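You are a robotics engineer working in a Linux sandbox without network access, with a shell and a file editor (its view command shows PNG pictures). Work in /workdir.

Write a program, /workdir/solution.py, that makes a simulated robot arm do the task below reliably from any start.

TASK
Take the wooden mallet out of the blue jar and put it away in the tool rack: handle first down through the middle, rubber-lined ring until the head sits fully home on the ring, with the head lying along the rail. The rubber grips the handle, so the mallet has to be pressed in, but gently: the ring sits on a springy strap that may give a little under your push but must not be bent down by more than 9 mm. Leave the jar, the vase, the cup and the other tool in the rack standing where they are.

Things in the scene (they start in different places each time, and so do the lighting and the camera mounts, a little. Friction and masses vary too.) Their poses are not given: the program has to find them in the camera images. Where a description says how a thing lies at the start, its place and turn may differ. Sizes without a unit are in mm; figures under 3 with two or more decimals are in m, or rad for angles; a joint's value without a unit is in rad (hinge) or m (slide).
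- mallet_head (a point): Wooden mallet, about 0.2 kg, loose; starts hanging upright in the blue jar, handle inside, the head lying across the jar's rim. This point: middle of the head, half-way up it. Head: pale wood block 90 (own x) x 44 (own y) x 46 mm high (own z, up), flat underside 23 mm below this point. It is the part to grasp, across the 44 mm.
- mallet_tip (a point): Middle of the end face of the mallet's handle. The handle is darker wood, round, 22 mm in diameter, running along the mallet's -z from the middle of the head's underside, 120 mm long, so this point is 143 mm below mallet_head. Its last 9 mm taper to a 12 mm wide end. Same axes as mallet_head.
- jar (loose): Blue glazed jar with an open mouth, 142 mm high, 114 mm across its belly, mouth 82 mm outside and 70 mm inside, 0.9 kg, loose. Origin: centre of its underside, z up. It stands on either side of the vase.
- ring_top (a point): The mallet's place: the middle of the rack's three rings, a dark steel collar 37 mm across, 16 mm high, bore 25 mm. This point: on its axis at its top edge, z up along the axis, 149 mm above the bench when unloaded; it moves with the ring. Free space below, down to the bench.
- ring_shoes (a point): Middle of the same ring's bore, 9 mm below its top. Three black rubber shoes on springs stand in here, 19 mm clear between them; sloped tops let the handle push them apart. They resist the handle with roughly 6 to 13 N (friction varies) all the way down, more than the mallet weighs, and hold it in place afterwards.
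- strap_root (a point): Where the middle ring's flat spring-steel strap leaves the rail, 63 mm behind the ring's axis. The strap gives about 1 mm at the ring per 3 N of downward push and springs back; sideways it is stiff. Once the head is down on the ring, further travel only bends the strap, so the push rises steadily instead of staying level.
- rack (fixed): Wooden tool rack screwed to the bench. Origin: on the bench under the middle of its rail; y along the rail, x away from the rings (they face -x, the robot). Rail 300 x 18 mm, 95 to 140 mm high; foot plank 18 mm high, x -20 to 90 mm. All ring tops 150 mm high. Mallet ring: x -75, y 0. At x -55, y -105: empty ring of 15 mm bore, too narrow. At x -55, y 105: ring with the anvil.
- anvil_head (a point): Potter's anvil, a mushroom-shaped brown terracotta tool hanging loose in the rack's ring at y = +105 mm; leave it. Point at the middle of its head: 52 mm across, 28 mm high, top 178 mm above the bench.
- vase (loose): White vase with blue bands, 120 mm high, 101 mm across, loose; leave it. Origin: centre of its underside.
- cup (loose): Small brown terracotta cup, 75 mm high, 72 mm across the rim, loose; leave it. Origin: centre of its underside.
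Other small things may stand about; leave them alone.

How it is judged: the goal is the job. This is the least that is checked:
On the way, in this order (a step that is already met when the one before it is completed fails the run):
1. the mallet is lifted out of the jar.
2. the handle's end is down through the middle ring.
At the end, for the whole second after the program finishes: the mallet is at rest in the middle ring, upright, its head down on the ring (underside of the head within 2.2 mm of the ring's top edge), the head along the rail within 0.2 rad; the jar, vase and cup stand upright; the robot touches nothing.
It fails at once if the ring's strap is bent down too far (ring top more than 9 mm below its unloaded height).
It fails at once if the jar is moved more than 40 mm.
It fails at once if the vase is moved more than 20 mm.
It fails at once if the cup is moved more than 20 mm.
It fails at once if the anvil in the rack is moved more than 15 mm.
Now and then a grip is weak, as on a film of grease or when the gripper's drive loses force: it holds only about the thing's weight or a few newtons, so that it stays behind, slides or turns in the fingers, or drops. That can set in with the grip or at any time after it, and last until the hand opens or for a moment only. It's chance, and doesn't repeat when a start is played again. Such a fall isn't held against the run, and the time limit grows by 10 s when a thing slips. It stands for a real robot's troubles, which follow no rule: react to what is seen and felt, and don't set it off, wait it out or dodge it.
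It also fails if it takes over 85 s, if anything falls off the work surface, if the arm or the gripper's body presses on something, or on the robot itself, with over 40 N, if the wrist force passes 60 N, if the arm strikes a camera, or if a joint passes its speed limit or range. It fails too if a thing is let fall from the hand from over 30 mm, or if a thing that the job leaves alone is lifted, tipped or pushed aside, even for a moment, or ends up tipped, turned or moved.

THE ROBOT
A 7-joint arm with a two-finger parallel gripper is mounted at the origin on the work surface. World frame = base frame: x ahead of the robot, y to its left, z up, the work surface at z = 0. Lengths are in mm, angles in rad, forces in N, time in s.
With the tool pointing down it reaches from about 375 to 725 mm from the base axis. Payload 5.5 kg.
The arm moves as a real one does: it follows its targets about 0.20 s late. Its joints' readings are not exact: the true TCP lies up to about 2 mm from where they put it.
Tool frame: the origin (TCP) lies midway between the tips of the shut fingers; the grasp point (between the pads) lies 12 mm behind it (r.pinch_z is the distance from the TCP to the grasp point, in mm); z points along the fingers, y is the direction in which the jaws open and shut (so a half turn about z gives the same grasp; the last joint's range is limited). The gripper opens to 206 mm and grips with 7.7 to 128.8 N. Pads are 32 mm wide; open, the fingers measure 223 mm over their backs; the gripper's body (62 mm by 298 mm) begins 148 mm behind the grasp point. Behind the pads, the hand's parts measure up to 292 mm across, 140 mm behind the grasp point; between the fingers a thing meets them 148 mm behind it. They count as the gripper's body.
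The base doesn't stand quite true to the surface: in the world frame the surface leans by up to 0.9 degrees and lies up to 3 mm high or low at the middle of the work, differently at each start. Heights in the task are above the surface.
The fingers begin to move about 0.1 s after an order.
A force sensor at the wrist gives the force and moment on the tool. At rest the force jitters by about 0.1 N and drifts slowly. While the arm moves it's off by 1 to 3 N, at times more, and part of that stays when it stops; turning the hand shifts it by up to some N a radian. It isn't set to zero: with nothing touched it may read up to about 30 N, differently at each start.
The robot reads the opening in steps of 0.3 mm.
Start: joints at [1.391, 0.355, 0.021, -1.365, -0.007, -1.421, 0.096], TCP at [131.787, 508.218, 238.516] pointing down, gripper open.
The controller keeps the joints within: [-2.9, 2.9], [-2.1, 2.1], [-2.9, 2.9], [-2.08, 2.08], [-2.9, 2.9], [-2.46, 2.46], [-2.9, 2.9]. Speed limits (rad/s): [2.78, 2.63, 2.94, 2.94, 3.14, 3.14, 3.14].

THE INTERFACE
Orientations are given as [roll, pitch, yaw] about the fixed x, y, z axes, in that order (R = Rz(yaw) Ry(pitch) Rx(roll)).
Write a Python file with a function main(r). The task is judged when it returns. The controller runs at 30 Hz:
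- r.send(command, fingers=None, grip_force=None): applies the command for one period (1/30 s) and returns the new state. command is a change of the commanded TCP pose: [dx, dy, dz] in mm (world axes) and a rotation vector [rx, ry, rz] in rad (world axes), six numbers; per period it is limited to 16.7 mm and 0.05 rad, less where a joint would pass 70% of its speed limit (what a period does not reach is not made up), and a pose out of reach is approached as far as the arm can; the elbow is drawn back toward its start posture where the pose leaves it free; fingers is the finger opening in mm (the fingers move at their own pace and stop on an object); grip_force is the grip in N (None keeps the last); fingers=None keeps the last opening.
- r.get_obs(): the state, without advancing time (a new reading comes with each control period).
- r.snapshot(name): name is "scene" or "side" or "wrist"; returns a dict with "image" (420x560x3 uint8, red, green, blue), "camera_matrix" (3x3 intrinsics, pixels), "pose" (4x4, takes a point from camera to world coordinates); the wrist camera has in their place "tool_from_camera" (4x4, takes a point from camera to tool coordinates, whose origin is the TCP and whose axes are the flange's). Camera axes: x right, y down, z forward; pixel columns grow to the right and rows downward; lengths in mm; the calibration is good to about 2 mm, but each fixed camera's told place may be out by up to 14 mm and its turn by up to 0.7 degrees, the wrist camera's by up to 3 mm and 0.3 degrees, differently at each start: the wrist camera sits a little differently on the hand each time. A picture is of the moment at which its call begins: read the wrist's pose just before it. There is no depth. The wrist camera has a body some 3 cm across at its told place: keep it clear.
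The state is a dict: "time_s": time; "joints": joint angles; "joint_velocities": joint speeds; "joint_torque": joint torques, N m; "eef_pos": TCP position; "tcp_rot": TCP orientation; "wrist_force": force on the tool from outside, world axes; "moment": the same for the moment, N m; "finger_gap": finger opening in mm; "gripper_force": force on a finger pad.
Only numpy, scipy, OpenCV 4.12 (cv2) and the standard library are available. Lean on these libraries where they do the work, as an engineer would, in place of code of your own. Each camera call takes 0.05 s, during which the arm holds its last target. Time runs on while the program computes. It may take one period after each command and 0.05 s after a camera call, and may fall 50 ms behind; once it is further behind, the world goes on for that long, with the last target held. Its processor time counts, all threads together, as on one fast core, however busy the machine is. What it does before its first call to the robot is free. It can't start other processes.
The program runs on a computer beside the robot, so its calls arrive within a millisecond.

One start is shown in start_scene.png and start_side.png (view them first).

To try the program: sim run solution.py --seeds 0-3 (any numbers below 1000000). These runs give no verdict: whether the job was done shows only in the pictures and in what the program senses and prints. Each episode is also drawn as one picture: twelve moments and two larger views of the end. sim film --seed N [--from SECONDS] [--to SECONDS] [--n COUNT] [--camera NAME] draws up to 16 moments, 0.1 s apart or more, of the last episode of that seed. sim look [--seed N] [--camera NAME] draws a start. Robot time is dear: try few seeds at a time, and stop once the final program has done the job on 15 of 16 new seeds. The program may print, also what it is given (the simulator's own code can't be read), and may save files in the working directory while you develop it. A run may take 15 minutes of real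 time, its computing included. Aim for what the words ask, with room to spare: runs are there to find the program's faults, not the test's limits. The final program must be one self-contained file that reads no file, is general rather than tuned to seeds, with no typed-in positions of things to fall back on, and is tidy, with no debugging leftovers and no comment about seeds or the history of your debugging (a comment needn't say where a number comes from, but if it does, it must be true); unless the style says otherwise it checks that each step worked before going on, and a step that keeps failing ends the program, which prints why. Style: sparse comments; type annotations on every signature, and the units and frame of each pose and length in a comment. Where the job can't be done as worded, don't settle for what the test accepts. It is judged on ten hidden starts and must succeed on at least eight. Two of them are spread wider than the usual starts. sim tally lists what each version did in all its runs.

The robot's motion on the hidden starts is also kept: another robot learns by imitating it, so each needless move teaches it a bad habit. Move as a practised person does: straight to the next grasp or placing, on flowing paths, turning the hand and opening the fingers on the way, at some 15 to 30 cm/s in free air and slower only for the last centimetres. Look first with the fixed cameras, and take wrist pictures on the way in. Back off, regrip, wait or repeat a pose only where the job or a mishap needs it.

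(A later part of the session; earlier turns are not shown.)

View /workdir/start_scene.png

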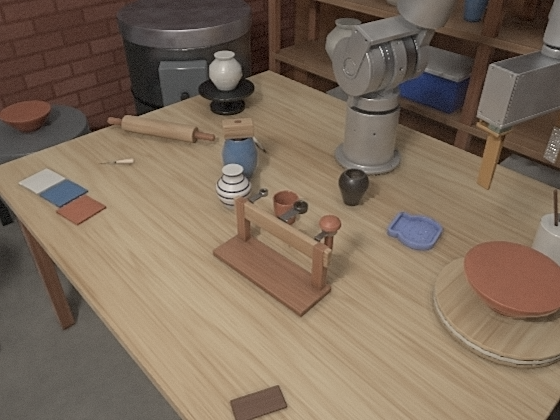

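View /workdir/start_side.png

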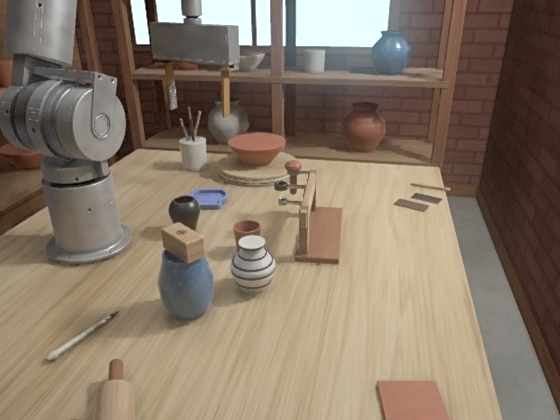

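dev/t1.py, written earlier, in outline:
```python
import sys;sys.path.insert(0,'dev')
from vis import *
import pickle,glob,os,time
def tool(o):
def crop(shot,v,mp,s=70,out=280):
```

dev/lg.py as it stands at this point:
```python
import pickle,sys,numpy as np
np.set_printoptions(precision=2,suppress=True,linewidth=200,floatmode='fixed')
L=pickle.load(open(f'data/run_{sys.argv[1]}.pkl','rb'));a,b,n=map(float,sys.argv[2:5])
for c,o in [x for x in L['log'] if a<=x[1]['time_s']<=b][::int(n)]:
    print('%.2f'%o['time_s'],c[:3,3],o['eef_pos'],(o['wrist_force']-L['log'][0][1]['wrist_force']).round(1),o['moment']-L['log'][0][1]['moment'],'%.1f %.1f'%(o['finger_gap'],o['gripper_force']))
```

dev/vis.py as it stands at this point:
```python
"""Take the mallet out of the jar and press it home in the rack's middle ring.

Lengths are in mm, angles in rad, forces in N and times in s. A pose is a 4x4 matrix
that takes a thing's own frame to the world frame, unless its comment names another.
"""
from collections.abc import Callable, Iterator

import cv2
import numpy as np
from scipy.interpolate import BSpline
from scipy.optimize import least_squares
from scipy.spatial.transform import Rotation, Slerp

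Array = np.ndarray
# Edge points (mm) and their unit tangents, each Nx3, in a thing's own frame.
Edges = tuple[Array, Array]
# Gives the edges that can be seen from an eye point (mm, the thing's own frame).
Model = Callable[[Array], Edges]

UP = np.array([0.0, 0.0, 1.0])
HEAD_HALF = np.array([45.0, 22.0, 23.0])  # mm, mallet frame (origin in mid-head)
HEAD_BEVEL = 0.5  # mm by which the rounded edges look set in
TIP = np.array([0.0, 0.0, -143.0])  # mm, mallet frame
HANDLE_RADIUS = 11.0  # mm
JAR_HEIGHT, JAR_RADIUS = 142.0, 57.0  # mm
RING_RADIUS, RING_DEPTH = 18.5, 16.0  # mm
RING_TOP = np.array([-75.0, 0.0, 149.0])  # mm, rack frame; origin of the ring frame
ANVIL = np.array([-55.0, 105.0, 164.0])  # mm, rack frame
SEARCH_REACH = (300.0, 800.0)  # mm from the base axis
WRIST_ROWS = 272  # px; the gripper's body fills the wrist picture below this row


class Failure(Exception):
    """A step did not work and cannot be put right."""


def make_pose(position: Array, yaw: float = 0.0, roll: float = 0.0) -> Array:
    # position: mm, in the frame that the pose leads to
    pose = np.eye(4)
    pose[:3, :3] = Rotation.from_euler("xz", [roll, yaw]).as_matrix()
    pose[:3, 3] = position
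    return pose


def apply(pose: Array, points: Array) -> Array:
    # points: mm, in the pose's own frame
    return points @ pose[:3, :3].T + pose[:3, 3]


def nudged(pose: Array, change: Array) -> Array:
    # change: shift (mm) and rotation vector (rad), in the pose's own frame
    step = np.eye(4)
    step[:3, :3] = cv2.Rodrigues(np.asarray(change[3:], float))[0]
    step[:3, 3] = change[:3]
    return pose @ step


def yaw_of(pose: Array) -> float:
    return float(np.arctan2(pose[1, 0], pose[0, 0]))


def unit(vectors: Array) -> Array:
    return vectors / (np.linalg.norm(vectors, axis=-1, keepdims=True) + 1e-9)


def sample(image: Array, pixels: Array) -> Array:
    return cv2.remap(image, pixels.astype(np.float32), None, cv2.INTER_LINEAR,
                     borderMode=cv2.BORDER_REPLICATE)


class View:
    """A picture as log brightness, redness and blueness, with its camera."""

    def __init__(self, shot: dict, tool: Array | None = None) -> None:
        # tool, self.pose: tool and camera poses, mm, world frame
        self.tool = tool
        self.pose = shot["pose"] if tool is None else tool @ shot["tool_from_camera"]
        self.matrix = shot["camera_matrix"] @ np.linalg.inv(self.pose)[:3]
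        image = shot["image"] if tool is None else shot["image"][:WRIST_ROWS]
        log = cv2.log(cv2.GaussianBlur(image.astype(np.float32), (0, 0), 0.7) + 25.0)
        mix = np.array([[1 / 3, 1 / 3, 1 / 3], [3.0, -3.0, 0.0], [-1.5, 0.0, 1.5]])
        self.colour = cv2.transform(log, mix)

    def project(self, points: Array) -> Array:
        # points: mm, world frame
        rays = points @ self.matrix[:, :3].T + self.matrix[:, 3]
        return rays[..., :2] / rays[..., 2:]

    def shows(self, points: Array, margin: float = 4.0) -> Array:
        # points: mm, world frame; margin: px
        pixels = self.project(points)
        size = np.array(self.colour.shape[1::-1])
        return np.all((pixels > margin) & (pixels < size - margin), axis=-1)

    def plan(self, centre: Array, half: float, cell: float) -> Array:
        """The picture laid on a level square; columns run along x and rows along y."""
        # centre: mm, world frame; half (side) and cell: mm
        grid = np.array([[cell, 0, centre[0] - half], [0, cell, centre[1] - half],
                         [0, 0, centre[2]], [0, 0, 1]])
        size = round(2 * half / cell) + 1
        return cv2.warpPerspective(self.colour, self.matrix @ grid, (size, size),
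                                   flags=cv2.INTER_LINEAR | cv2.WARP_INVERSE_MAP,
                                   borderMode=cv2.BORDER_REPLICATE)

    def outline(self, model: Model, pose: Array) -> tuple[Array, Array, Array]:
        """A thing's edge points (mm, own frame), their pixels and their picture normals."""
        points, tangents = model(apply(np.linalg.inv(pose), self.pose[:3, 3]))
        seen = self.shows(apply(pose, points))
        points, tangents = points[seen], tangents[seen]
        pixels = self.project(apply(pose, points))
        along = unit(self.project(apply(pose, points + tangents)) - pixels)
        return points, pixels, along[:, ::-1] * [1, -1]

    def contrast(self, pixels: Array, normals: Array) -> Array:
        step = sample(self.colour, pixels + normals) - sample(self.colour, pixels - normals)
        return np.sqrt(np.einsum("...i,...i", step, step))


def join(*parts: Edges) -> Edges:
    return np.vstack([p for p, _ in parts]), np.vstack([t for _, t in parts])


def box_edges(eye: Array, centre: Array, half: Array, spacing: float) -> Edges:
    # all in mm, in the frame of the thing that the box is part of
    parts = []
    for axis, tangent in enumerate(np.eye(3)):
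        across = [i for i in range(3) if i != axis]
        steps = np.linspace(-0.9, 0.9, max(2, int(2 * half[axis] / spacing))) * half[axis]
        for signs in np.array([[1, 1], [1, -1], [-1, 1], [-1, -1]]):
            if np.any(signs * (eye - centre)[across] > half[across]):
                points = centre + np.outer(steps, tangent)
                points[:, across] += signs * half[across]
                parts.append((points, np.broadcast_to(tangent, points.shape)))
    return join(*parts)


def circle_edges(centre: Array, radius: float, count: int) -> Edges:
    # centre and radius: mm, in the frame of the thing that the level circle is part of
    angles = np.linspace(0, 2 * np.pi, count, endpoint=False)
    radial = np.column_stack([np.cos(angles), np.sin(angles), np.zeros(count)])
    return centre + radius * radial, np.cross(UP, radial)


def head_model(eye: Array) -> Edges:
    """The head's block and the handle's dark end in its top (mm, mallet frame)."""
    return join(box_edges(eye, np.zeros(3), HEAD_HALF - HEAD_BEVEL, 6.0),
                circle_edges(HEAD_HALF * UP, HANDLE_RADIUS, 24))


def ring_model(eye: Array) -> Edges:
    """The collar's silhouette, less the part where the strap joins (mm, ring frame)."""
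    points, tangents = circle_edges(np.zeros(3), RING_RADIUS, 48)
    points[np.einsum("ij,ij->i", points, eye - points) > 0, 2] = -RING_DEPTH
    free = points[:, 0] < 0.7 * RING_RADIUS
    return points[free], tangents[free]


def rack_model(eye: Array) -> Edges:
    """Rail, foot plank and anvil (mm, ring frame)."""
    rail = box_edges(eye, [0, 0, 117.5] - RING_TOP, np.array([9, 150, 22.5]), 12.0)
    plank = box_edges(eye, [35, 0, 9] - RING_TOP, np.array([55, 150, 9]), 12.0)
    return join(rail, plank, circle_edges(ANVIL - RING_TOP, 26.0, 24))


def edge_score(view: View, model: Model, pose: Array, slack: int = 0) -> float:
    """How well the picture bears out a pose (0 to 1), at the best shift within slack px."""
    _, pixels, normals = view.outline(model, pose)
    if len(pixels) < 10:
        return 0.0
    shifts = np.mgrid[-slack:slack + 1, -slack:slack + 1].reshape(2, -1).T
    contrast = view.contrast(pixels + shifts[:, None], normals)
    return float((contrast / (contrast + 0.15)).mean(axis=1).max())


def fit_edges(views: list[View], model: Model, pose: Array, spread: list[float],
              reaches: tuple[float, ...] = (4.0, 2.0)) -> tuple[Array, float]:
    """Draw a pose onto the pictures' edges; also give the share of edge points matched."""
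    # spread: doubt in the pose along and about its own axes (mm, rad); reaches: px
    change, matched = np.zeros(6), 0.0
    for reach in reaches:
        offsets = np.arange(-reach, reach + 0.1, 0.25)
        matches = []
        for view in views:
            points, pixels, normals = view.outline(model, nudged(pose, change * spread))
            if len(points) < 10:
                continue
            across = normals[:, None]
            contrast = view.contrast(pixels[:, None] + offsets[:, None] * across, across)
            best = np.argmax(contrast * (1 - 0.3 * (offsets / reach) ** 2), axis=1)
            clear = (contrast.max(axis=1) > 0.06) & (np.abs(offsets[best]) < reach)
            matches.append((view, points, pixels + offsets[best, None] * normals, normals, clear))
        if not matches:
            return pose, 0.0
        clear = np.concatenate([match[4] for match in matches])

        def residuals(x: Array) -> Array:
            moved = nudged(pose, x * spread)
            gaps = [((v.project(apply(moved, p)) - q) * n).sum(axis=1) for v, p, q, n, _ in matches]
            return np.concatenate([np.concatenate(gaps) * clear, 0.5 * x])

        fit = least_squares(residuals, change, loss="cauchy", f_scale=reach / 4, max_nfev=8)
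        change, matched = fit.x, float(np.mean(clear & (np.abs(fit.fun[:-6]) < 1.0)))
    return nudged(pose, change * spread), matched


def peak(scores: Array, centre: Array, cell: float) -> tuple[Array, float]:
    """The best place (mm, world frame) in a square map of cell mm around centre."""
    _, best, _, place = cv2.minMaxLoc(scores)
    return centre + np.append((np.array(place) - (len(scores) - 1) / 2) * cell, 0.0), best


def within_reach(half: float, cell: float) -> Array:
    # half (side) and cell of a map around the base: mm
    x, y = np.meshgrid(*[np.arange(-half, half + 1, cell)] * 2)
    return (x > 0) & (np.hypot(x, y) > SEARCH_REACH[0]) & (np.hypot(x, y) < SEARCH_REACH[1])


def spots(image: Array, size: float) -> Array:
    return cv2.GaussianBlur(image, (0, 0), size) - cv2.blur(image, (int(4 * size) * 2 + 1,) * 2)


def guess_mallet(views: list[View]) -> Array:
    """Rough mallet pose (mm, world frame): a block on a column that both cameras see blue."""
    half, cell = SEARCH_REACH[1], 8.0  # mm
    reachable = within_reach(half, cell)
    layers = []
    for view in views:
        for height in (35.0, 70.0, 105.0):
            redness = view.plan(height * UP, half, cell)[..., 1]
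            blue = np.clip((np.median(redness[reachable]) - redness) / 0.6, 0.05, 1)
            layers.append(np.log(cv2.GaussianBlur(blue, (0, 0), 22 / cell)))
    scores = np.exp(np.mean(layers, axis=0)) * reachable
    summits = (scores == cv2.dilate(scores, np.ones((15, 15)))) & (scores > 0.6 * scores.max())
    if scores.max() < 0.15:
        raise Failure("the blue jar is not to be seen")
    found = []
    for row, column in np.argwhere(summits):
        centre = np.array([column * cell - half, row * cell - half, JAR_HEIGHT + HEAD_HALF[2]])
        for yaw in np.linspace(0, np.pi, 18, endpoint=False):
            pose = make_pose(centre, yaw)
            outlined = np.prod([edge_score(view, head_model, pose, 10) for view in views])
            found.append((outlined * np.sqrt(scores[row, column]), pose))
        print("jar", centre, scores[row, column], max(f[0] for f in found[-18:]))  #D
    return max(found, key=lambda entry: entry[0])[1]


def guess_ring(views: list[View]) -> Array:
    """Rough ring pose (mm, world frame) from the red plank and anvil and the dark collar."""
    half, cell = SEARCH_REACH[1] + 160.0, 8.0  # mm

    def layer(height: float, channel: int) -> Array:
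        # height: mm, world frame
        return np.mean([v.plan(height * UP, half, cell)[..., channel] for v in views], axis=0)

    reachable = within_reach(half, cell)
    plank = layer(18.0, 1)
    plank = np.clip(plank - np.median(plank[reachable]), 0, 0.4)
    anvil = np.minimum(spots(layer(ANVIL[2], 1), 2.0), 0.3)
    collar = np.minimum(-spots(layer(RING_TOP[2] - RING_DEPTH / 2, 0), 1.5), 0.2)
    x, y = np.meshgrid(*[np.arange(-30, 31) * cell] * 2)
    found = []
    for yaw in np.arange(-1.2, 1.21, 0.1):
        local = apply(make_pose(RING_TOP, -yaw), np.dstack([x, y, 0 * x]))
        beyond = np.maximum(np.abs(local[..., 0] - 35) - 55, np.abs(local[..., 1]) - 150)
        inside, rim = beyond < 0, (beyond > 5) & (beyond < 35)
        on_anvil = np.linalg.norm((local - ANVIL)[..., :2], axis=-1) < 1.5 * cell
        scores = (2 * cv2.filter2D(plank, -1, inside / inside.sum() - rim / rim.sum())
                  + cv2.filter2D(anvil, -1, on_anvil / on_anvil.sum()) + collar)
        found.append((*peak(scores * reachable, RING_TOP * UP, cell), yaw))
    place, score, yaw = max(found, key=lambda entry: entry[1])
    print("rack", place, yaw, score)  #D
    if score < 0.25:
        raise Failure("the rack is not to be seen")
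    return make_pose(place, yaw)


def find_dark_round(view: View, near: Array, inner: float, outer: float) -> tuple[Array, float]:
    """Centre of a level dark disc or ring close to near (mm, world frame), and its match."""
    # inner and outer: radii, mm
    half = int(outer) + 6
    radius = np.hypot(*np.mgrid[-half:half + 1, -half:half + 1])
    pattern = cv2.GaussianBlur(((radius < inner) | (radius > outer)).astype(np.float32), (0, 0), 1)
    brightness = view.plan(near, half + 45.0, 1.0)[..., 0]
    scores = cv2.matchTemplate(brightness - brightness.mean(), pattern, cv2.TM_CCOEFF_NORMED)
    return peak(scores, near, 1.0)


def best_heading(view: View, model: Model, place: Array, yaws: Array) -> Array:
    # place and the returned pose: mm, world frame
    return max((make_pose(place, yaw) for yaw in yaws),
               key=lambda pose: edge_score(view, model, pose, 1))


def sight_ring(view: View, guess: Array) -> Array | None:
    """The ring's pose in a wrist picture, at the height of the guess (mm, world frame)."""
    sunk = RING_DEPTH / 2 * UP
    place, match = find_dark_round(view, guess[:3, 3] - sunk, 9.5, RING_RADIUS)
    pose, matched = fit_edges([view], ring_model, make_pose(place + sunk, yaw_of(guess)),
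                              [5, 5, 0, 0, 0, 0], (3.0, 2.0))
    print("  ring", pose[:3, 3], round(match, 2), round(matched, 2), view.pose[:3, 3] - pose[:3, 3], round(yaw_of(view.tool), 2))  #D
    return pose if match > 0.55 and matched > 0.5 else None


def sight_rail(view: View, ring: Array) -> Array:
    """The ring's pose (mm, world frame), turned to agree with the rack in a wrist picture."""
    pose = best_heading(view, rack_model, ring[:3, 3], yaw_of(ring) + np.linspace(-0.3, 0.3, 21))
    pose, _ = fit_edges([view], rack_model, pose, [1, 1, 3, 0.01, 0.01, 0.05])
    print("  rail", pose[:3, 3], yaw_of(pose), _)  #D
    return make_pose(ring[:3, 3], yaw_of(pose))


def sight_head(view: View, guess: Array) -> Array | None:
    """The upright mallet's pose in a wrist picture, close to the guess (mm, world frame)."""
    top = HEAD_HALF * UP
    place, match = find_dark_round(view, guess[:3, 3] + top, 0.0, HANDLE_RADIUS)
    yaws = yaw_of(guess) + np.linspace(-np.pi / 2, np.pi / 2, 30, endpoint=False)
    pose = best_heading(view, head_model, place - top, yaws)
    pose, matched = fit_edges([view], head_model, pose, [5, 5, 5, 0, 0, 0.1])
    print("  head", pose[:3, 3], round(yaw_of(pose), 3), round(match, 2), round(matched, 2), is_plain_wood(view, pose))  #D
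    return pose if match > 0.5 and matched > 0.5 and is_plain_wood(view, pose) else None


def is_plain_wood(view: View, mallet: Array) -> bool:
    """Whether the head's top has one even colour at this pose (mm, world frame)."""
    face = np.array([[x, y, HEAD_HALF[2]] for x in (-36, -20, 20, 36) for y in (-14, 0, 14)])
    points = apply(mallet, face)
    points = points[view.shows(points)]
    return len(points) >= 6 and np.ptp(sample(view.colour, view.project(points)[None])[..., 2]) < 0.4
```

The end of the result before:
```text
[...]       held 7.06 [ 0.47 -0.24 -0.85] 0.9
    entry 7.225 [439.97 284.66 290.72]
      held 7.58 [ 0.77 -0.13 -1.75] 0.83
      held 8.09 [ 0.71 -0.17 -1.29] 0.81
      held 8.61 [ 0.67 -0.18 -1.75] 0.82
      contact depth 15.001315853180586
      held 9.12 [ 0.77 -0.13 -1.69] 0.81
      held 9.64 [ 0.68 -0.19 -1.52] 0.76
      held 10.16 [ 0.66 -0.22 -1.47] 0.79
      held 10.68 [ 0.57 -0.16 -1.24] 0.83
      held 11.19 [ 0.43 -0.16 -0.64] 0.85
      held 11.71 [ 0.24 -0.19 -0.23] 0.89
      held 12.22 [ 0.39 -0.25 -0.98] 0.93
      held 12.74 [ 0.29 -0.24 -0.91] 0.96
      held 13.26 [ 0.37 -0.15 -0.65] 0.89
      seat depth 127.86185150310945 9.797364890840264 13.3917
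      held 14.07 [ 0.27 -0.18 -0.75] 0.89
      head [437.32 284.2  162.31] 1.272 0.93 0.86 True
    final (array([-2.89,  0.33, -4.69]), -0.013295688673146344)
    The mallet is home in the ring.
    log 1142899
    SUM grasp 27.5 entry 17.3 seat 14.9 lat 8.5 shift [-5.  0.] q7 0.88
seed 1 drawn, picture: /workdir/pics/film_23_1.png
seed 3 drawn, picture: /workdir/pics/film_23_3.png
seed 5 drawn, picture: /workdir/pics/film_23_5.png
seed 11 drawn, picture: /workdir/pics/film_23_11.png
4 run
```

```bash
cd /workdir; python3 - <<'E'
import sys;sys.path.insert(0,'dev')
from t1 import *
ims=[]
for k,ts in ((1165694,(5,6.4,9,11.6,13)),(1183732,(5.2,6.6,8.3,10.3,11.4)),(1142899,(4.5,6.3,6.55,9,14))):
    L=pickle.load(open(f'data/run_{k}.pkl','rb'))
    for t in ts:
        o,s=min(L['w'],key=lambda w:abs(w[0]['time_s']-t))
        ims.append(cv2.resize(s['image'][150:300,227:337,::-1],None,fx=3,fy=3,interpolation=cv2.INTER_CUBIC))
mont(ims,5)
E
python3 dev/lg.py 1142899 3.9 5 1;python3 dev/lg.py 1142899 7.9 14.4 4
```

View /workdir/data/m.png

```text
3.91 [553.98 -46.36 149.38] [551.97 -47.94 166.20] [ 0.00  0.60 -1.40] [-0.03  0.06  0.03] 80.1 0.0
3.94 [553.98 -46.40 148.09] [552.30 -47.82 163.10] [-0.50  0.20 -0.40] [-0.01  0.05  0.03] 80.1 0.0
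3.98 [553.99 -46.43 147.33] [552.68 -47.53 160.31] [-0.40  0.40 -0.10] [-0.03  0.06  0.01] 80.1 0.0
4.01 [553.99 -46.45 146.59] [553.07 -47.10 157.82] [ 0.20  0.40 -1.00] [-0.01  0.04  0.02] 80.1 0.0
4.04 [553.99 -46.47 146.24] [553.41 -46.61 155.61] [-0.30  0.40 -0.40] [-0.01  0.05  0.01] 80.1 0.0
4.08 [553.99 -46.47 146.24] [553.68 -46.11 153.69] [-0.30 -0.50 -0.60] [-0.00  0.04  0.02] 80.1 0.0
4.11 [553.99 -46.47 146.24] [553.87 -45.62 152.05] [-0.80 -0.40 -0.80] [-0.00  0.03  0.01] 80.1 0.0
4.14 [553.99 -46.47 146.24] [553.99 -45.16 150.70] [-1.30 -0.00 -1.50] [-0.00  0.04  0.04] 80.1 0.0
4.17 [553.99 -46.47 146.24] [554.06 -44.73 149.64] [-1.00  0.10 -0.90] [-0.01  0.04  0.04] 80.1 0.0
4.21 [553.99 -46.47 148.14] [554.12 -44.31 148.84] [-1.20  0.00 -0.70] [-0.02  0.05  0.04] 80.1 0.0
4.24 [553.99 -46.47 148.14] [554.14 -44.05 148.25] [-0.70  1.00 -0.70] [0.05 0.04 0.02] 80.1 0.0
4.28 [553.99 -46.47 148.14] [554.07 -44.18 147.84] [-0.90  0.60 -0.80] [0.02 0.05 0.03] 80.1 0.0
4.31 [553.99 -46.47 148.14] [553.98 -44.52 147.58] [-0.90  0.20 -0.70] [-0.01  0.07  0.03] 77.2 0.0
4.34 [553.99 -46.47 148.14] [553.98 -44.89 147.40] [-0.70 -0.10 -0.30] [-0.03  0.06  0.02] 71.5 0.0
4.38 [553.99 -46.47 148.14] [554.05 -45.17 147.26] [-0.30 -0.20 -0.10] [-0.04  0.03  0.03] 64.1 0.0
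4.41 [553.99 -46.47 148.14] [554.11 -45.36 147.10] [-0.40 -0.10  0.20] [-0.02  0.03  0.03] 56.5 0.0
4.44 [553.99 -46.47 148.14] [554.12 -45.49 146.90] [-0.60  0.20 -0.10] [-0.04  0.04  0.02] 48.2 0.0
4.47 [553.99 -46.47 148.14] [554.10 -45.57 146.70] [-1.30  2.20 12.40] [0.56 0.36 0.10] 44.3 7.9
4.51 [553.99 -46.47 148.14] [554.18 -45.65 146.70] [-6.20  4.30 26.20] [ 1.22  1.61 -0.06] 43.7 54.7
4.59 [553.99 -46.47 149.44] [554.28 -45.68 146.75] [0.60 0.70 7.70] [ 0.07 -0.41  0.01] 43.7 54.8
4.62 [553.99 -46.47 150.74] [554.30 -45.68 146.75] [-0.50  1.20  9.00] [ 0.22 -0.13  0.02] 43.7 54.8
4.66 [553.99 -46.47 152.03] [554.29 -45.67 146.79] [-0.30  0.10 -0.10] [-0.06 -0.10  0.03] 43.7 54.8
4.69 [553.99 -46.47 154.32] [554.36 -45.66 146.90] [-0.80  0.20 -2.10] [-0.01  0.06  0.01] 43.7 54.8
4.72 [553.99 -46.47 157.36] [554.58 -45.70 147.18] [-1.00  0.30 -2.70] [-0.00  0.06  0.03] 43.7 54.8
4.76 [553.99 -46.47 161.15] [554.91 -45.81 147.68] [-0.70  0.60 -2.90] [-0.01  0.04  0.03] 43.7 54.8
4.79 [553.99 -46.47 165.66] [554.77 -45.93 148.47] [ 0.90  0.60 -2.40] [-0.03 -0.19  0.01] 43.7 54.8
4.83 [553.99 -46.47 170.86] [553.56 -45.99 149.65] [-0.30  0.20 -3.50] [-0.04 -0.04  0.03] 43.7 54.8
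4.86 [553.99 -46.47 176.67] [551.97 -45.97 151.52] [-0.90  0.40 -3.50] [-0.02  0.11  0.03] 43.7 54.8
4.89 [553.99 -46.47 183.17] [550.75 -45.94 154.26] [-2.00  0.10 -3.90] [-0.02  0.18  0.03] 43.7 54.8
4.92 [553.99 -46.47 190.34] [550.22 -45.90 157.93] [-1.40  0.30 -4.30] [-0.02  0.16  0.04] 43.7 54.8
4.96 [553.99 -46.47 198.17] [550.38 -45.89 162.51] [-0.70 -0.90 -3.60] [-0.02  0.13  0.03] 43.7 54.8
7.91 [439.97 284.66 274.72] [440.29 284.61 279.12] [-0.50 -0.60 -2.10] [-0.02 -0.00  0.00] 43.7 54.8
8.04 [439.97 284.66 272.43] [440.21 284.78 276.30] [-0.20 -0.40 -2.10] [-0.02 -0.00  0.02] 43.7 54.8
8.22 [439.97 284.66 269.62] [440.19 285.01 273.25] [ 0.10 -0.30 -1.40] [-0.03  0.00 -0.00] 43.7 54.8
8.36 [439.97 284.66 267.62] [440.16 285.10 271.05] [-0.20 -0.60 -1.90] [-0.04  0.00  0.01] 43.7 54.8
8.49 [439.97 284.66 265.62] [439.95 285.05 268.91] [-1.30  0.10  0.10] [0.18 0.65 0.03] 43.7 54.7
8.68 [439.84 284.66 262.87] [439.35 285.38 266.29] [-5.60  1.30  5.30] [0.65 2.22 0.03] 43.7 54.6
8.81 [439.21 284.66 260.87] [438.58 285.56 264.23] [-7.30  0.20  2.40] [0.24 2.83 0.03] 43.7 54.6
8.94 [438.44 284.66 258.87] [438.15 285.43 262.04] [-7.90  1.10  8.60] [0.68 3.12 0.03] 43.7 54.6
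9.07 [437.62 284.66 256.87] [437.78 285.53 260.38] [-7.90  0.90 12.50] [0.59 3.12 0.04] 43.7 54.6
9.26 [436.54 284.66 254.11] [437.20 285.62 257.97] [-6.60  1.30  9.60] [0.65 2.55 0.04] 43.7 54.6
9.39 [436.02 284.66 251.12] [436.72 285.59 255.64] [-4.60  1.50 10.10] [0.58 1.80 0.03] 43.7 54.7
9.53 [435.68 284.66 245.81] [436.30 285.50 252.99] [-3.60  0.60  3.10] [0.36 1.48 0.02] 43.7 54.7
9.71 [435.36 284.66 232.83] [436.40 285.43 246.63] [-3.20  0.40  9.30] [0.35 1.17 0.03] 43.7 54.7
9.84 [435.12 284.66 222.17] [436.53 285.74 238.56] [-3.50 -0.20  9.90] [0.18 1.14 0.03] 43.7 54.7
9.97 [434.98 284.66 211.49] [436.20 285.37 227.77] [-1.10  1.10  9.10] [0.36 0.55 0.02] 43.7 54.7
10.11 [434.98 284.66 200.83] [436.07 285.37 217.12] [-0.50  1.30  9.10] [0.38 0.43 0.02] 43.7 54.7
10.29 [434.98 284.66 186.17] [436.15 285.46 203.34] [-1.00  0.20  9.10] [0.29 0.47 0.01] 43.7 54.7
10.43 [434.98 284.66 176.12] [436.22 285.50 192.30] [-1.00  1.10  9.20] [0.36 0.31 0.01] 43.7 54.7
10.56 [434.98 284.66 169.22] [436.01 285.31 181.69] [0.30 1.50 8.40] [0.52 0.09 0.01] 43.7 54.8
10.74 [434.98 284.66 163.25] [435.91 285.23 171.32] [-0.10  1.30  8.10] [ 0.56 -0.00  0.01] 43.7 54.8
10.88 [434.98 284.66 160.78] [436.09 285.38 166.58] [-0.70  1.30  8.80] [0.48 0.08 0.01] 43.7 54.8
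11.01 [434.98 284.66 159.15] [436.09 285.36 163.13] [-0.60  1.50  8.50] [0.50 0.05 0.02] 43.7 54.8
11.14 [434.98 284.66 158.09] [436.14 285.39 160.99] [-0.60  1.30  8.40] [0.44 0.10 0.02] 43.7 54.8
11.32 [434.98 284.66 157.08] [436.19 285.42 159.30] [-0.40  1.10  8.80] [0.41 0.15 0.01] 43.7 54.8
11.46 [434.98 284.66 156.41] [436.22 285.44 158.43] [-0.60  1.30  8.60] [0.42 0.13 0.01] 43.7 54.8
11.59 [434.98 284.66 155.74] [436.24 285.45 157.71] [-0.80  1.00  8.40] [0.42 0.15 0.01] 43.7 54.8
11.78 [434.98 284.66 154.83] [436.26 285.46 156.80] [-0.40  1.20  9.00] [0.44 0.13 0.01] 43.7 54.8
11.91 [434.98 284.66 154.16] [436.27 285.47 156.15] [-0.80  1.00  9.00] [0.42 0.14 0.01] 43.7 54.8
12.04 [434.98 284.66 153.49] [436.27 285.48 155.46] [-0.60  1.40  8.90] [0.43 0.11 0.01] 43.7 54.8
12.18 [434.98 284.66 152.83] [436.28 285.47 154.78] [-0.60  1.40  9.00] [ 0.45  0.12 -0.00] 43.7 54.8
12.36 [434.98 284.66 151.91] [436.28 285.48 153.92] [-0.70  1.10  9.10] [ 0.42  0.13 -0.00] 43.7 54.8
12.49 [434.98 284.66 151.24] [436.29 285.48 153.23] [-0.50  1.00  9.00] [0.43 0.10 0.01] 43.7 54.8
12.62 [434.98 284.66 150.58] [436.29 285.48 152.54] [-0.60  1.10  8.80] [0.43 0.11 0.02] 43.7 54.8
12.81 [434.98 284.66 149.66] [436.29 285.48 151.64] [-0.40  1.20  8.80] [0.45 0.11 0.02] 43.7 54.8
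12.94 [434.98 284.66 148.99] [436.30 285.48 150.99] [-0.70  1.20  8.80] [0.41 0.12 0.00] 43.7 54.8
13.07 [434.98 284.66 148.33] [436.30 285.49 150.30] [-0.70  1.20  8.80] [0.43 0.09 0.01] 43.7 54.8
13.21 [434.98 284.66 147.66] [436.30 285.48 149.62] [-0.50  1.30  9.00] [0.44 0.09 0.00] 43.7 54.8
13.39 [434.98 284.66 146.74] [436.33 285.49 148.86] [-1.50  1.20 12.60] [0.34 0.31 0.01] 43.7 54.8
13.53 [434.98 284.66 152.08] [436.31 285.46 148.69] [-0.50  2.00 13.60] [ 0.62 -0.04  0.01] 43.7 54.8
13.66 [434.98 284.66 152.08] [436.31 285.46 148.79] [ 0.20  1.70 12.30] [ 0.61 -0.22  0.01] 43.7 54.8
13.79 [434.98 284.66 152.08] [436.27 285.44 149.31] [0.20 2.20 9.50] [ 0.66 -0.22  0.01] 43.7 54.8
13.93 [434.98 284.66 152.08] [436.25 285.43 149.53] [0.70 2.20 8.30] [ 0.69 -0.30  0.01] 43.7 54.8
14.11 [434.98 284.66 152.08] [436.24 285.43 149.69] [0.70 2.20 7.90] [ 0.71 -0.33  0.02] 43.7 54.8
14.24 [434.98 284.66 152.08] [435.73 285.01 149.70] [0.10 0.20 0.10] [-0.00  0.02  0.02] 52.6 0.0
14.38 [434.98 284.66 158.09] [434.37 284.03 150.14] [-0.40 -0.40 -0.90] [-0.02  0.00  0.02] 76.9 0.0
```

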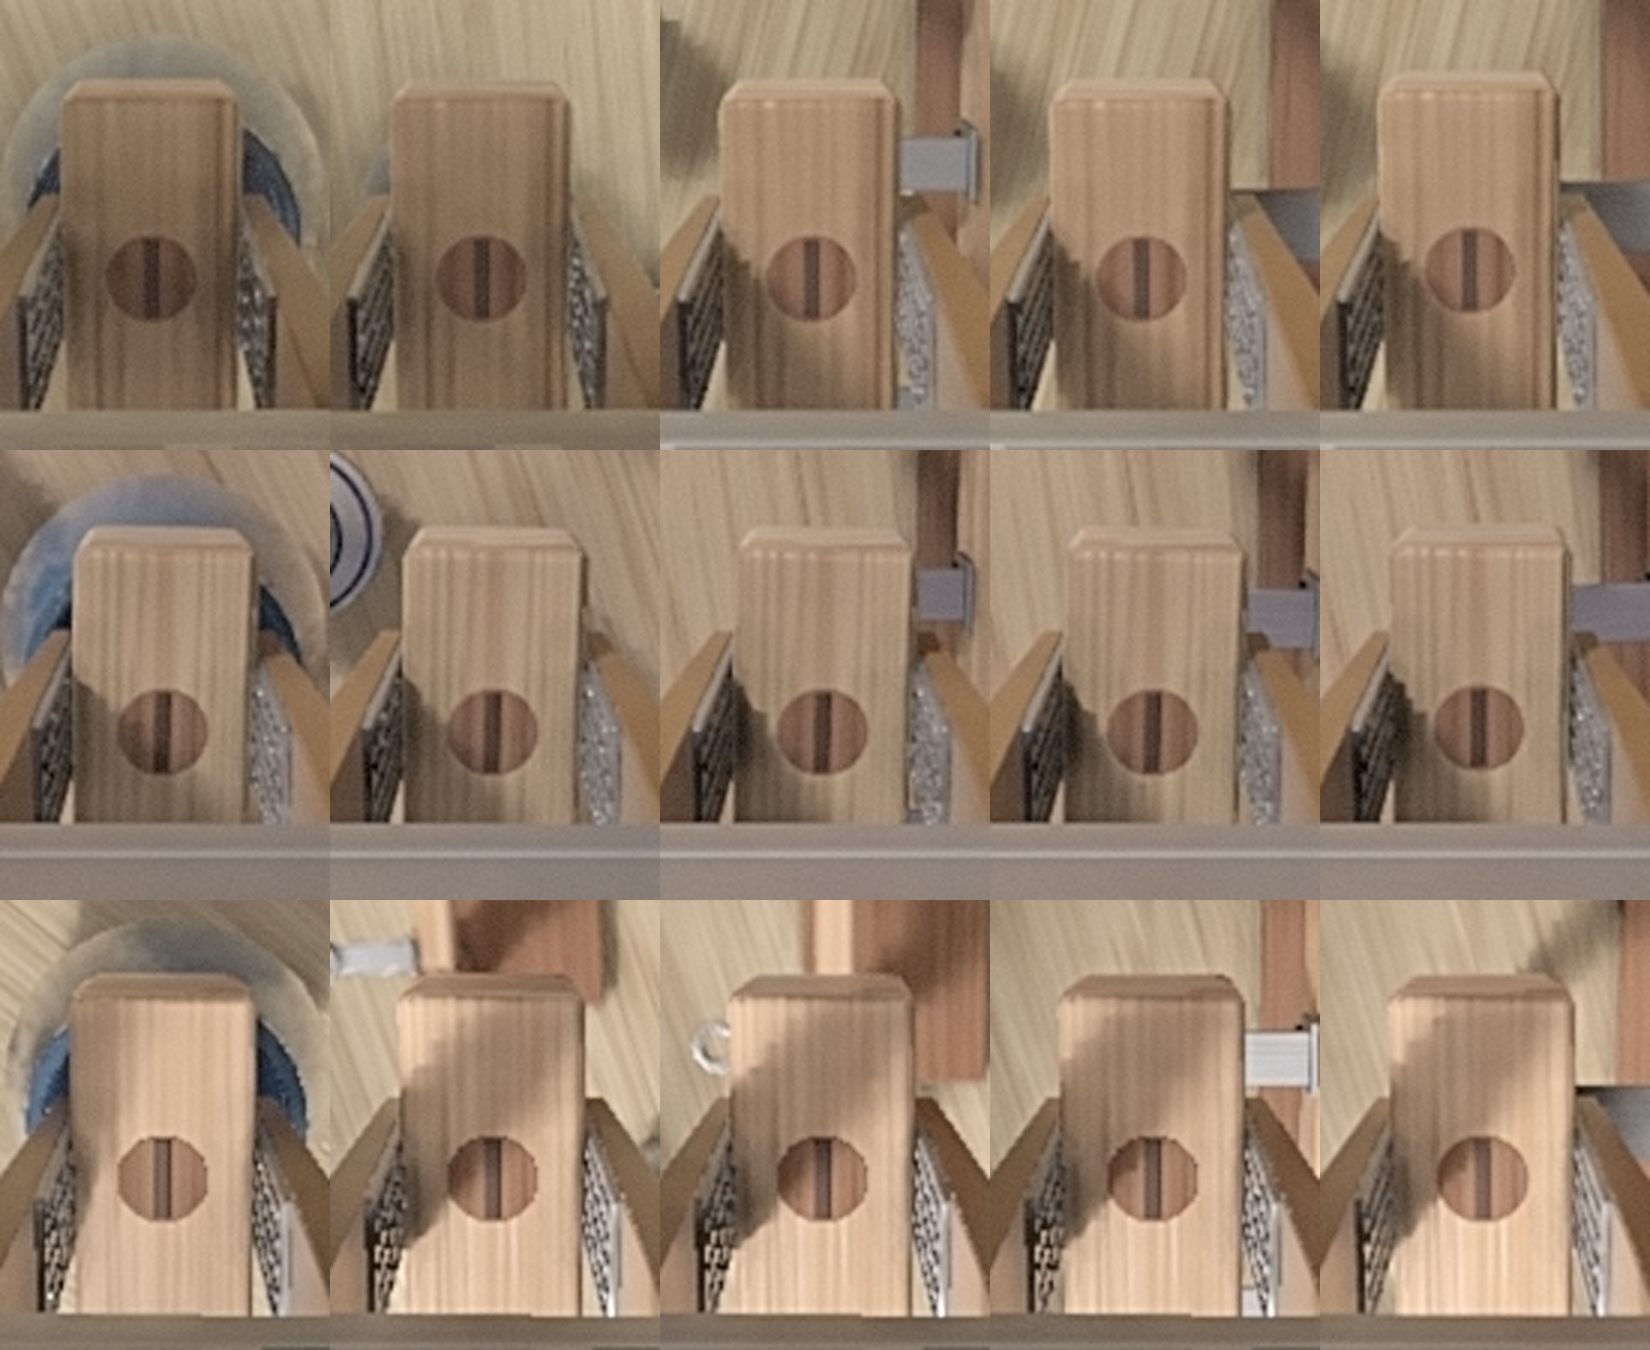

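```bash
cd /workdir; python3 - <<'E'
s=open('dev/vis.py').read()
a=s.index("def find_dark_round");b=s.index('def best_heading')
s=s[:a]+'''def find_round(view: View, near: Array, tint: list[float], outer: float,
               inner: float | None = None) -> tuple[Array, float]:
    """Centre of a level disc or ring close to near (mm, world frame), and its match (0 to 1)."""
    # outer and inner: radii, mm; tint: how its colour differs from that around it
    half = int(outer) + 3
    y, x = np.mgrid[-half:half + 1, -half:half + 1]
    band = -np.exp(-(np.hypot(x, y) - outer) ** 2)
    if inner is not None:
        band += np.exp(-(np.hypot(x, y) - inner) ** 2)
    pattern = unit(np.dstack([x, y])) * band[..., None] / np.abs(band).sum()
    image = view.plan(near, half + 45.0, 1.0) @ np.float32(tint)
    slope = np.dstack(np.gradient(cv2.GaussianBlur(image, (0, 0), 0.8))[::-1])
    slope /= np.linalg.norm(slope, axis=-1, keepdims=True) + 0.02
    return peak(cv2.matchTemplate(slope, pattern.astype(np.float32), cv2.TM_CCORR), near, 1.0)


'''+s[b:]
s=s.replace("find_dark_round(view, guess[:3, 3] - sunk, 9.5, RING_RADIUS)","find_round(view, guess[:3, 3] - sunk, [-1, 0, 1], RING_RADIUS, 10.0)")
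s=s.replace("return pose if match > 0.55 and matched > 0.5 else None","return pose if match > 0.5 and matched > 0.35 else None")
a=s.index("def sight_head")
s=s[:a]+'''def sight_disc(view: View, guess: Array) -> Array | None:
    """The guessed mallet pose (mm, world frame), shifted level onto the disc in its top."""
    top = apply(guess, HEAD_HALF * UP)
    place, match = find_round(view, top, [-1, 1, 0], HANDLE_RADIUS)
    pose = guess.copy()
    pose[:3, 3] += place - top
    pose, matched = fit_edges([view], disc_model, pose, [3, 3, 0, 0, 0, 0], (2.0,))
    if match < 0.65 or matched < 0.8: print("  disc", round(match, 2), round(matched, 2))  #D
    return pose if match > 0.5 and matched > 0.6 else None


def sight_head(view: View, guess: Array) -> Array | None:
    """The upright mallet's pose in a wrist picture, close to the guess (mm, world frame)."""
    pose = sight_disc(view, guess)
    if pose is None:
        return None
    yaws = yaw_of(guess) + np.linspace(-np.pi / 2, np.pi / 2, 30, endpoint=False)
    pose = best_heading(view, head_model, pose[:3, 3], yaws)
    pose, matched = fit_edges([view], head_model, pose, [5, 5, 2, 0, 0, 0.1])
    print("  head", pose[:3, 3], round(yaw_of(pose), 3), round(matched, 2))  #D
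    return pose if matched > 0.45 else None


def triangulate_ring(sightings: list[tuple[View, Array]], tool: Array) -> Array:
    """The ring's top as the slightly misplaced wrist camera would see it from a tool pose."""
    # sighted points, tool and result: mm, world frame
    def residuals(x: Array) -> Array:
        ring, mount = x[:3], np.append(x[3:], 0.0)
        misses = [np.cross(ring + view.tool[:3, :3] @ mount - point, unit(view.pose[:3, 3] - point))
                  * 0.75 ** age for age, (view, point) in enumerate(reversed(sightings))]
        return np.concatenate([*misses, mount / 4, [(ring[2] - RING_TOP[2]) / 12]])

    x = least_squares(residuals, np.append(sightings[-1][1], [0.0, 0.0])).x
    return x[:3] + tool[:3, :2] @ x[3:]
'''
s=s.replace('''def head_model(eye: Array) -> Edges:
    """The head's block and the handle's dark end in its top (mm, mallet frame)."""
    return join(box_edges(eye, np.zeros(3), HEAD_HALF - HEAD_BEVEL, 6.0),
                circle_edges(HEAD_HALF * UP, HANDLE_RADIUS, 24))''','''def disc_model(eye: Array) -> Edges:
    """The handle's dark end that shows in the head's top (mm, mallet frame)."""
    return circle_edges(HEAD_HALF * UP, HANDLE_RADIUS, 32)


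def head_model(eye: Array) -> Edges:
    """The head's block and its disc (mm, mallet frame)."""
    return join(box_edges(eye, np.zeros(3), HEAD_HALF - HEAD_BEVEL, 6.0), disc_model(eye))''')
s=s.replace("HEAD_BEVEL = 0.5","HEAD_BEVEL = 0.6")
open('dev/vis.py','w').write(s)
E
cat > dev/t2.py <<'E'
import sys;sys.path.insert(0,'dev')
from t1 import *
ims=[]
for k,r,y in ((1165694,(553,88),.27),(1183732,(623,72),-.13),(1142899,(440,284),-.28),(1144317,(569,164),.05),(1167732,(613,144),-.285),(1135200,(564,115),-.25)):
    L=pickle.load(open(f'data/run_{k}.pkl','rb'));g=make_pose(np.array([*r,149.]),y);S=[];H=[]
    for o,s in L['w']:
        v=View(s,tool(o));rel=apply(np.linalg.inv(v.tool),g[:3,3])
        if o['finger_gap']<46:
            t=time.time();p=sight_disc(v,v.tool@make_pose(np.array([0,0,-10.]),0,np.pi));t=time.time()-t
            H.append(apply(np.linalg.inv(v.tool),p[:3,3])[:2])
        if v.shows(g[:3,3],30) and o['time_s']<8.5 and (o['time_s']<3.7 or rel[0]>52):
            p=sight_ring(v,g)
            if p is not None: S.append((v,p[:3,3]));ims.append(crop(s,v,[(ring_model,p)],24,200))
    print(k,np.ptp(H,axis=0),np.mean(H,0),t,triangulate_ring(S,v.tool))
mont(ims,8)
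E
python3 dev/t2.py
```

View /workdir/data/m.png

```text
  ring [552.98  88.86 149.  ] 0.81 0.74 [-46.05  68.59 369.98] 1.24
  ring [551.77  89.91 149.  ] 0.8 0.8 [-55.57 -62.15 368.83] 1.23
  ring [553.67  87.07 149.  ] 0.8 0.71 [-75.93 -80.54 435.89] 1.79
  ring [554.11  86.78 149.  ] 0.8 0.89 [-60.29 -29.91 435.51] 1.84
1165694 [2.33 1.33] [-0.47 -3.  ] 0.005415678024291992 [553.74  86.99 149.7 ]
  ring [623.59  73.95 149.  ] 0.77 0.71 [-122.53  172.51  368.01] 1.16
  ring [623.5   73.97 149.  ] 0.87 0.6 [-69.35  61.15 370.39] 1.11
  ring [623.79  72.76 149.  ] 0.86 0.54 [-49.32 -61.03 371.11] 1.06
  ring [623.5   71.41 149.  ] 0.86 0.6 [-14.16 -78.22 430.91] 1.41
  ring [622.77  72.03 149.  ] 0.84 0.69 [ -7.68 -24.24 430.98] 1.43
1183732 [1.89 1.45] [-1.27 -0.36] 0.006251335144042969 [623.27  72.28 146.66]
  ring [440.96 283.25 149.  ] 0.83 0.57 [  7.93  84.69 366.63] 1.01
  ring [440.75 281.13 149.  ] 0.83 0.6 [ 90.91 -26.37 370.19] 0.85
  ring [440.2  276.05 149.  ] 0.82 0.66 [ 151.21 -225.93  370.86] 0.69
  ring [438.47 280.34 149.  ] 0.84 0.63 [ 140.71 -218.53  433.21] 0.93
  ring [439.79 283.51 149.  ] 0.84 0.66 [ 79.59 -97.19 432.2 ] 1.23
  ring [439.67 284.8  149.  ] 0.83 0.63 [ 58.74 -45.7  431.28] 1.28
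1142899 [0.31 0.22] [-0.73 -0.13] 0.0057430267333984375 [438.64 284.96 143.03]
  ring [570.37 164.88 149.  ] 0.78 0.86 [-97.55  16.27 368.17] 1.38
  ring [569.17 164.99 149.  ] 0.8 0.89 [-76.55 -62.89 433.39] 1.6
  ring [568.94 164.25 149.  ] 0.81 0.94 [-50.8  -14.12 432.02] 1.62
1144317 [0.11 0.28] [-1.16 -1.23] 0.005012035369873047 [568.71 164.38 152.14]
  ring [613.66 145.59 149.  ] 0.8 0.83 [-91.81 129.3  369.47] 0.57
  ring [612.24 147.1  149.  ] 0.83 0.71 [-42.16   9.91 371.51] 0.34
  ring [612.95 148.02 149.  ] 0.85 0.63 [ -17.12 -111.5   371.23] 0.19
  ring [610.6  149.26 149.  ] 0.82 0.49 [   4.27 -208.2   359.15] 0.14
  ring [610.   150.25 149.  ] 0.77 0.46 [   9.83 -220.34  318.23] 0.14
  ring [610.98 147.18 149.  ] 0.85 0.46 [  16.34 -177.3   415.61] 0.53
  ring [612.97 145.37 149.  ] 0.85 0.63 [  10.13 -141.87  427.  ] 0.75
  ring [614.19 144.4  149.  ] 0.85 0.57 [   3.26 -100.56  431.26] 0.98
  ring [613.65 143.34 149.  ] 0.83 0.6 [  0.84 -49.15 434.26] 1.18
  ring [612.85 143.18 149.  ] 0.83 0.71 [ 10.83   8.09 433.18] 1.26
1167732 [0.13 0.04] [ 0.21 -0.1 ] 0.005474090576171875 [613.48 143.12 154.58]
  ring [563.78 115.85 149.  ] 0.84 0.71 [-70.83 157.59 365.88] 0.51
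  ring [561.93 115.19 149.  ] 0.85 0.66 [  0.54  42.94 369.39] 0.17
  ring [561.66 116.16 149.  ] 0.87 0.54 [ 37.11 -85.43 370.87] -0.14
  ring [562.83 114.6  149.  ] 0.87 0.77 [  31.25 -154.62  431.43] 1.09
  ring [564.06 115.07 149.  ] 0.87 0.63 [  19.69 -103.85  431.5 ] 1.26
  ring [564.36 114.71 149.  ] 0.86 0.63 [ 17.81 -45.18 431.61] 1.31
  ring [564.94 115.11 149.  ] 0.85 0.69 [ 15.8   12.09 430.97] 1.32
1135200 [0.08 0.07] [ 0.01 -0.12] 0.0050737857818603516 [564.51 115.   148.72]
```

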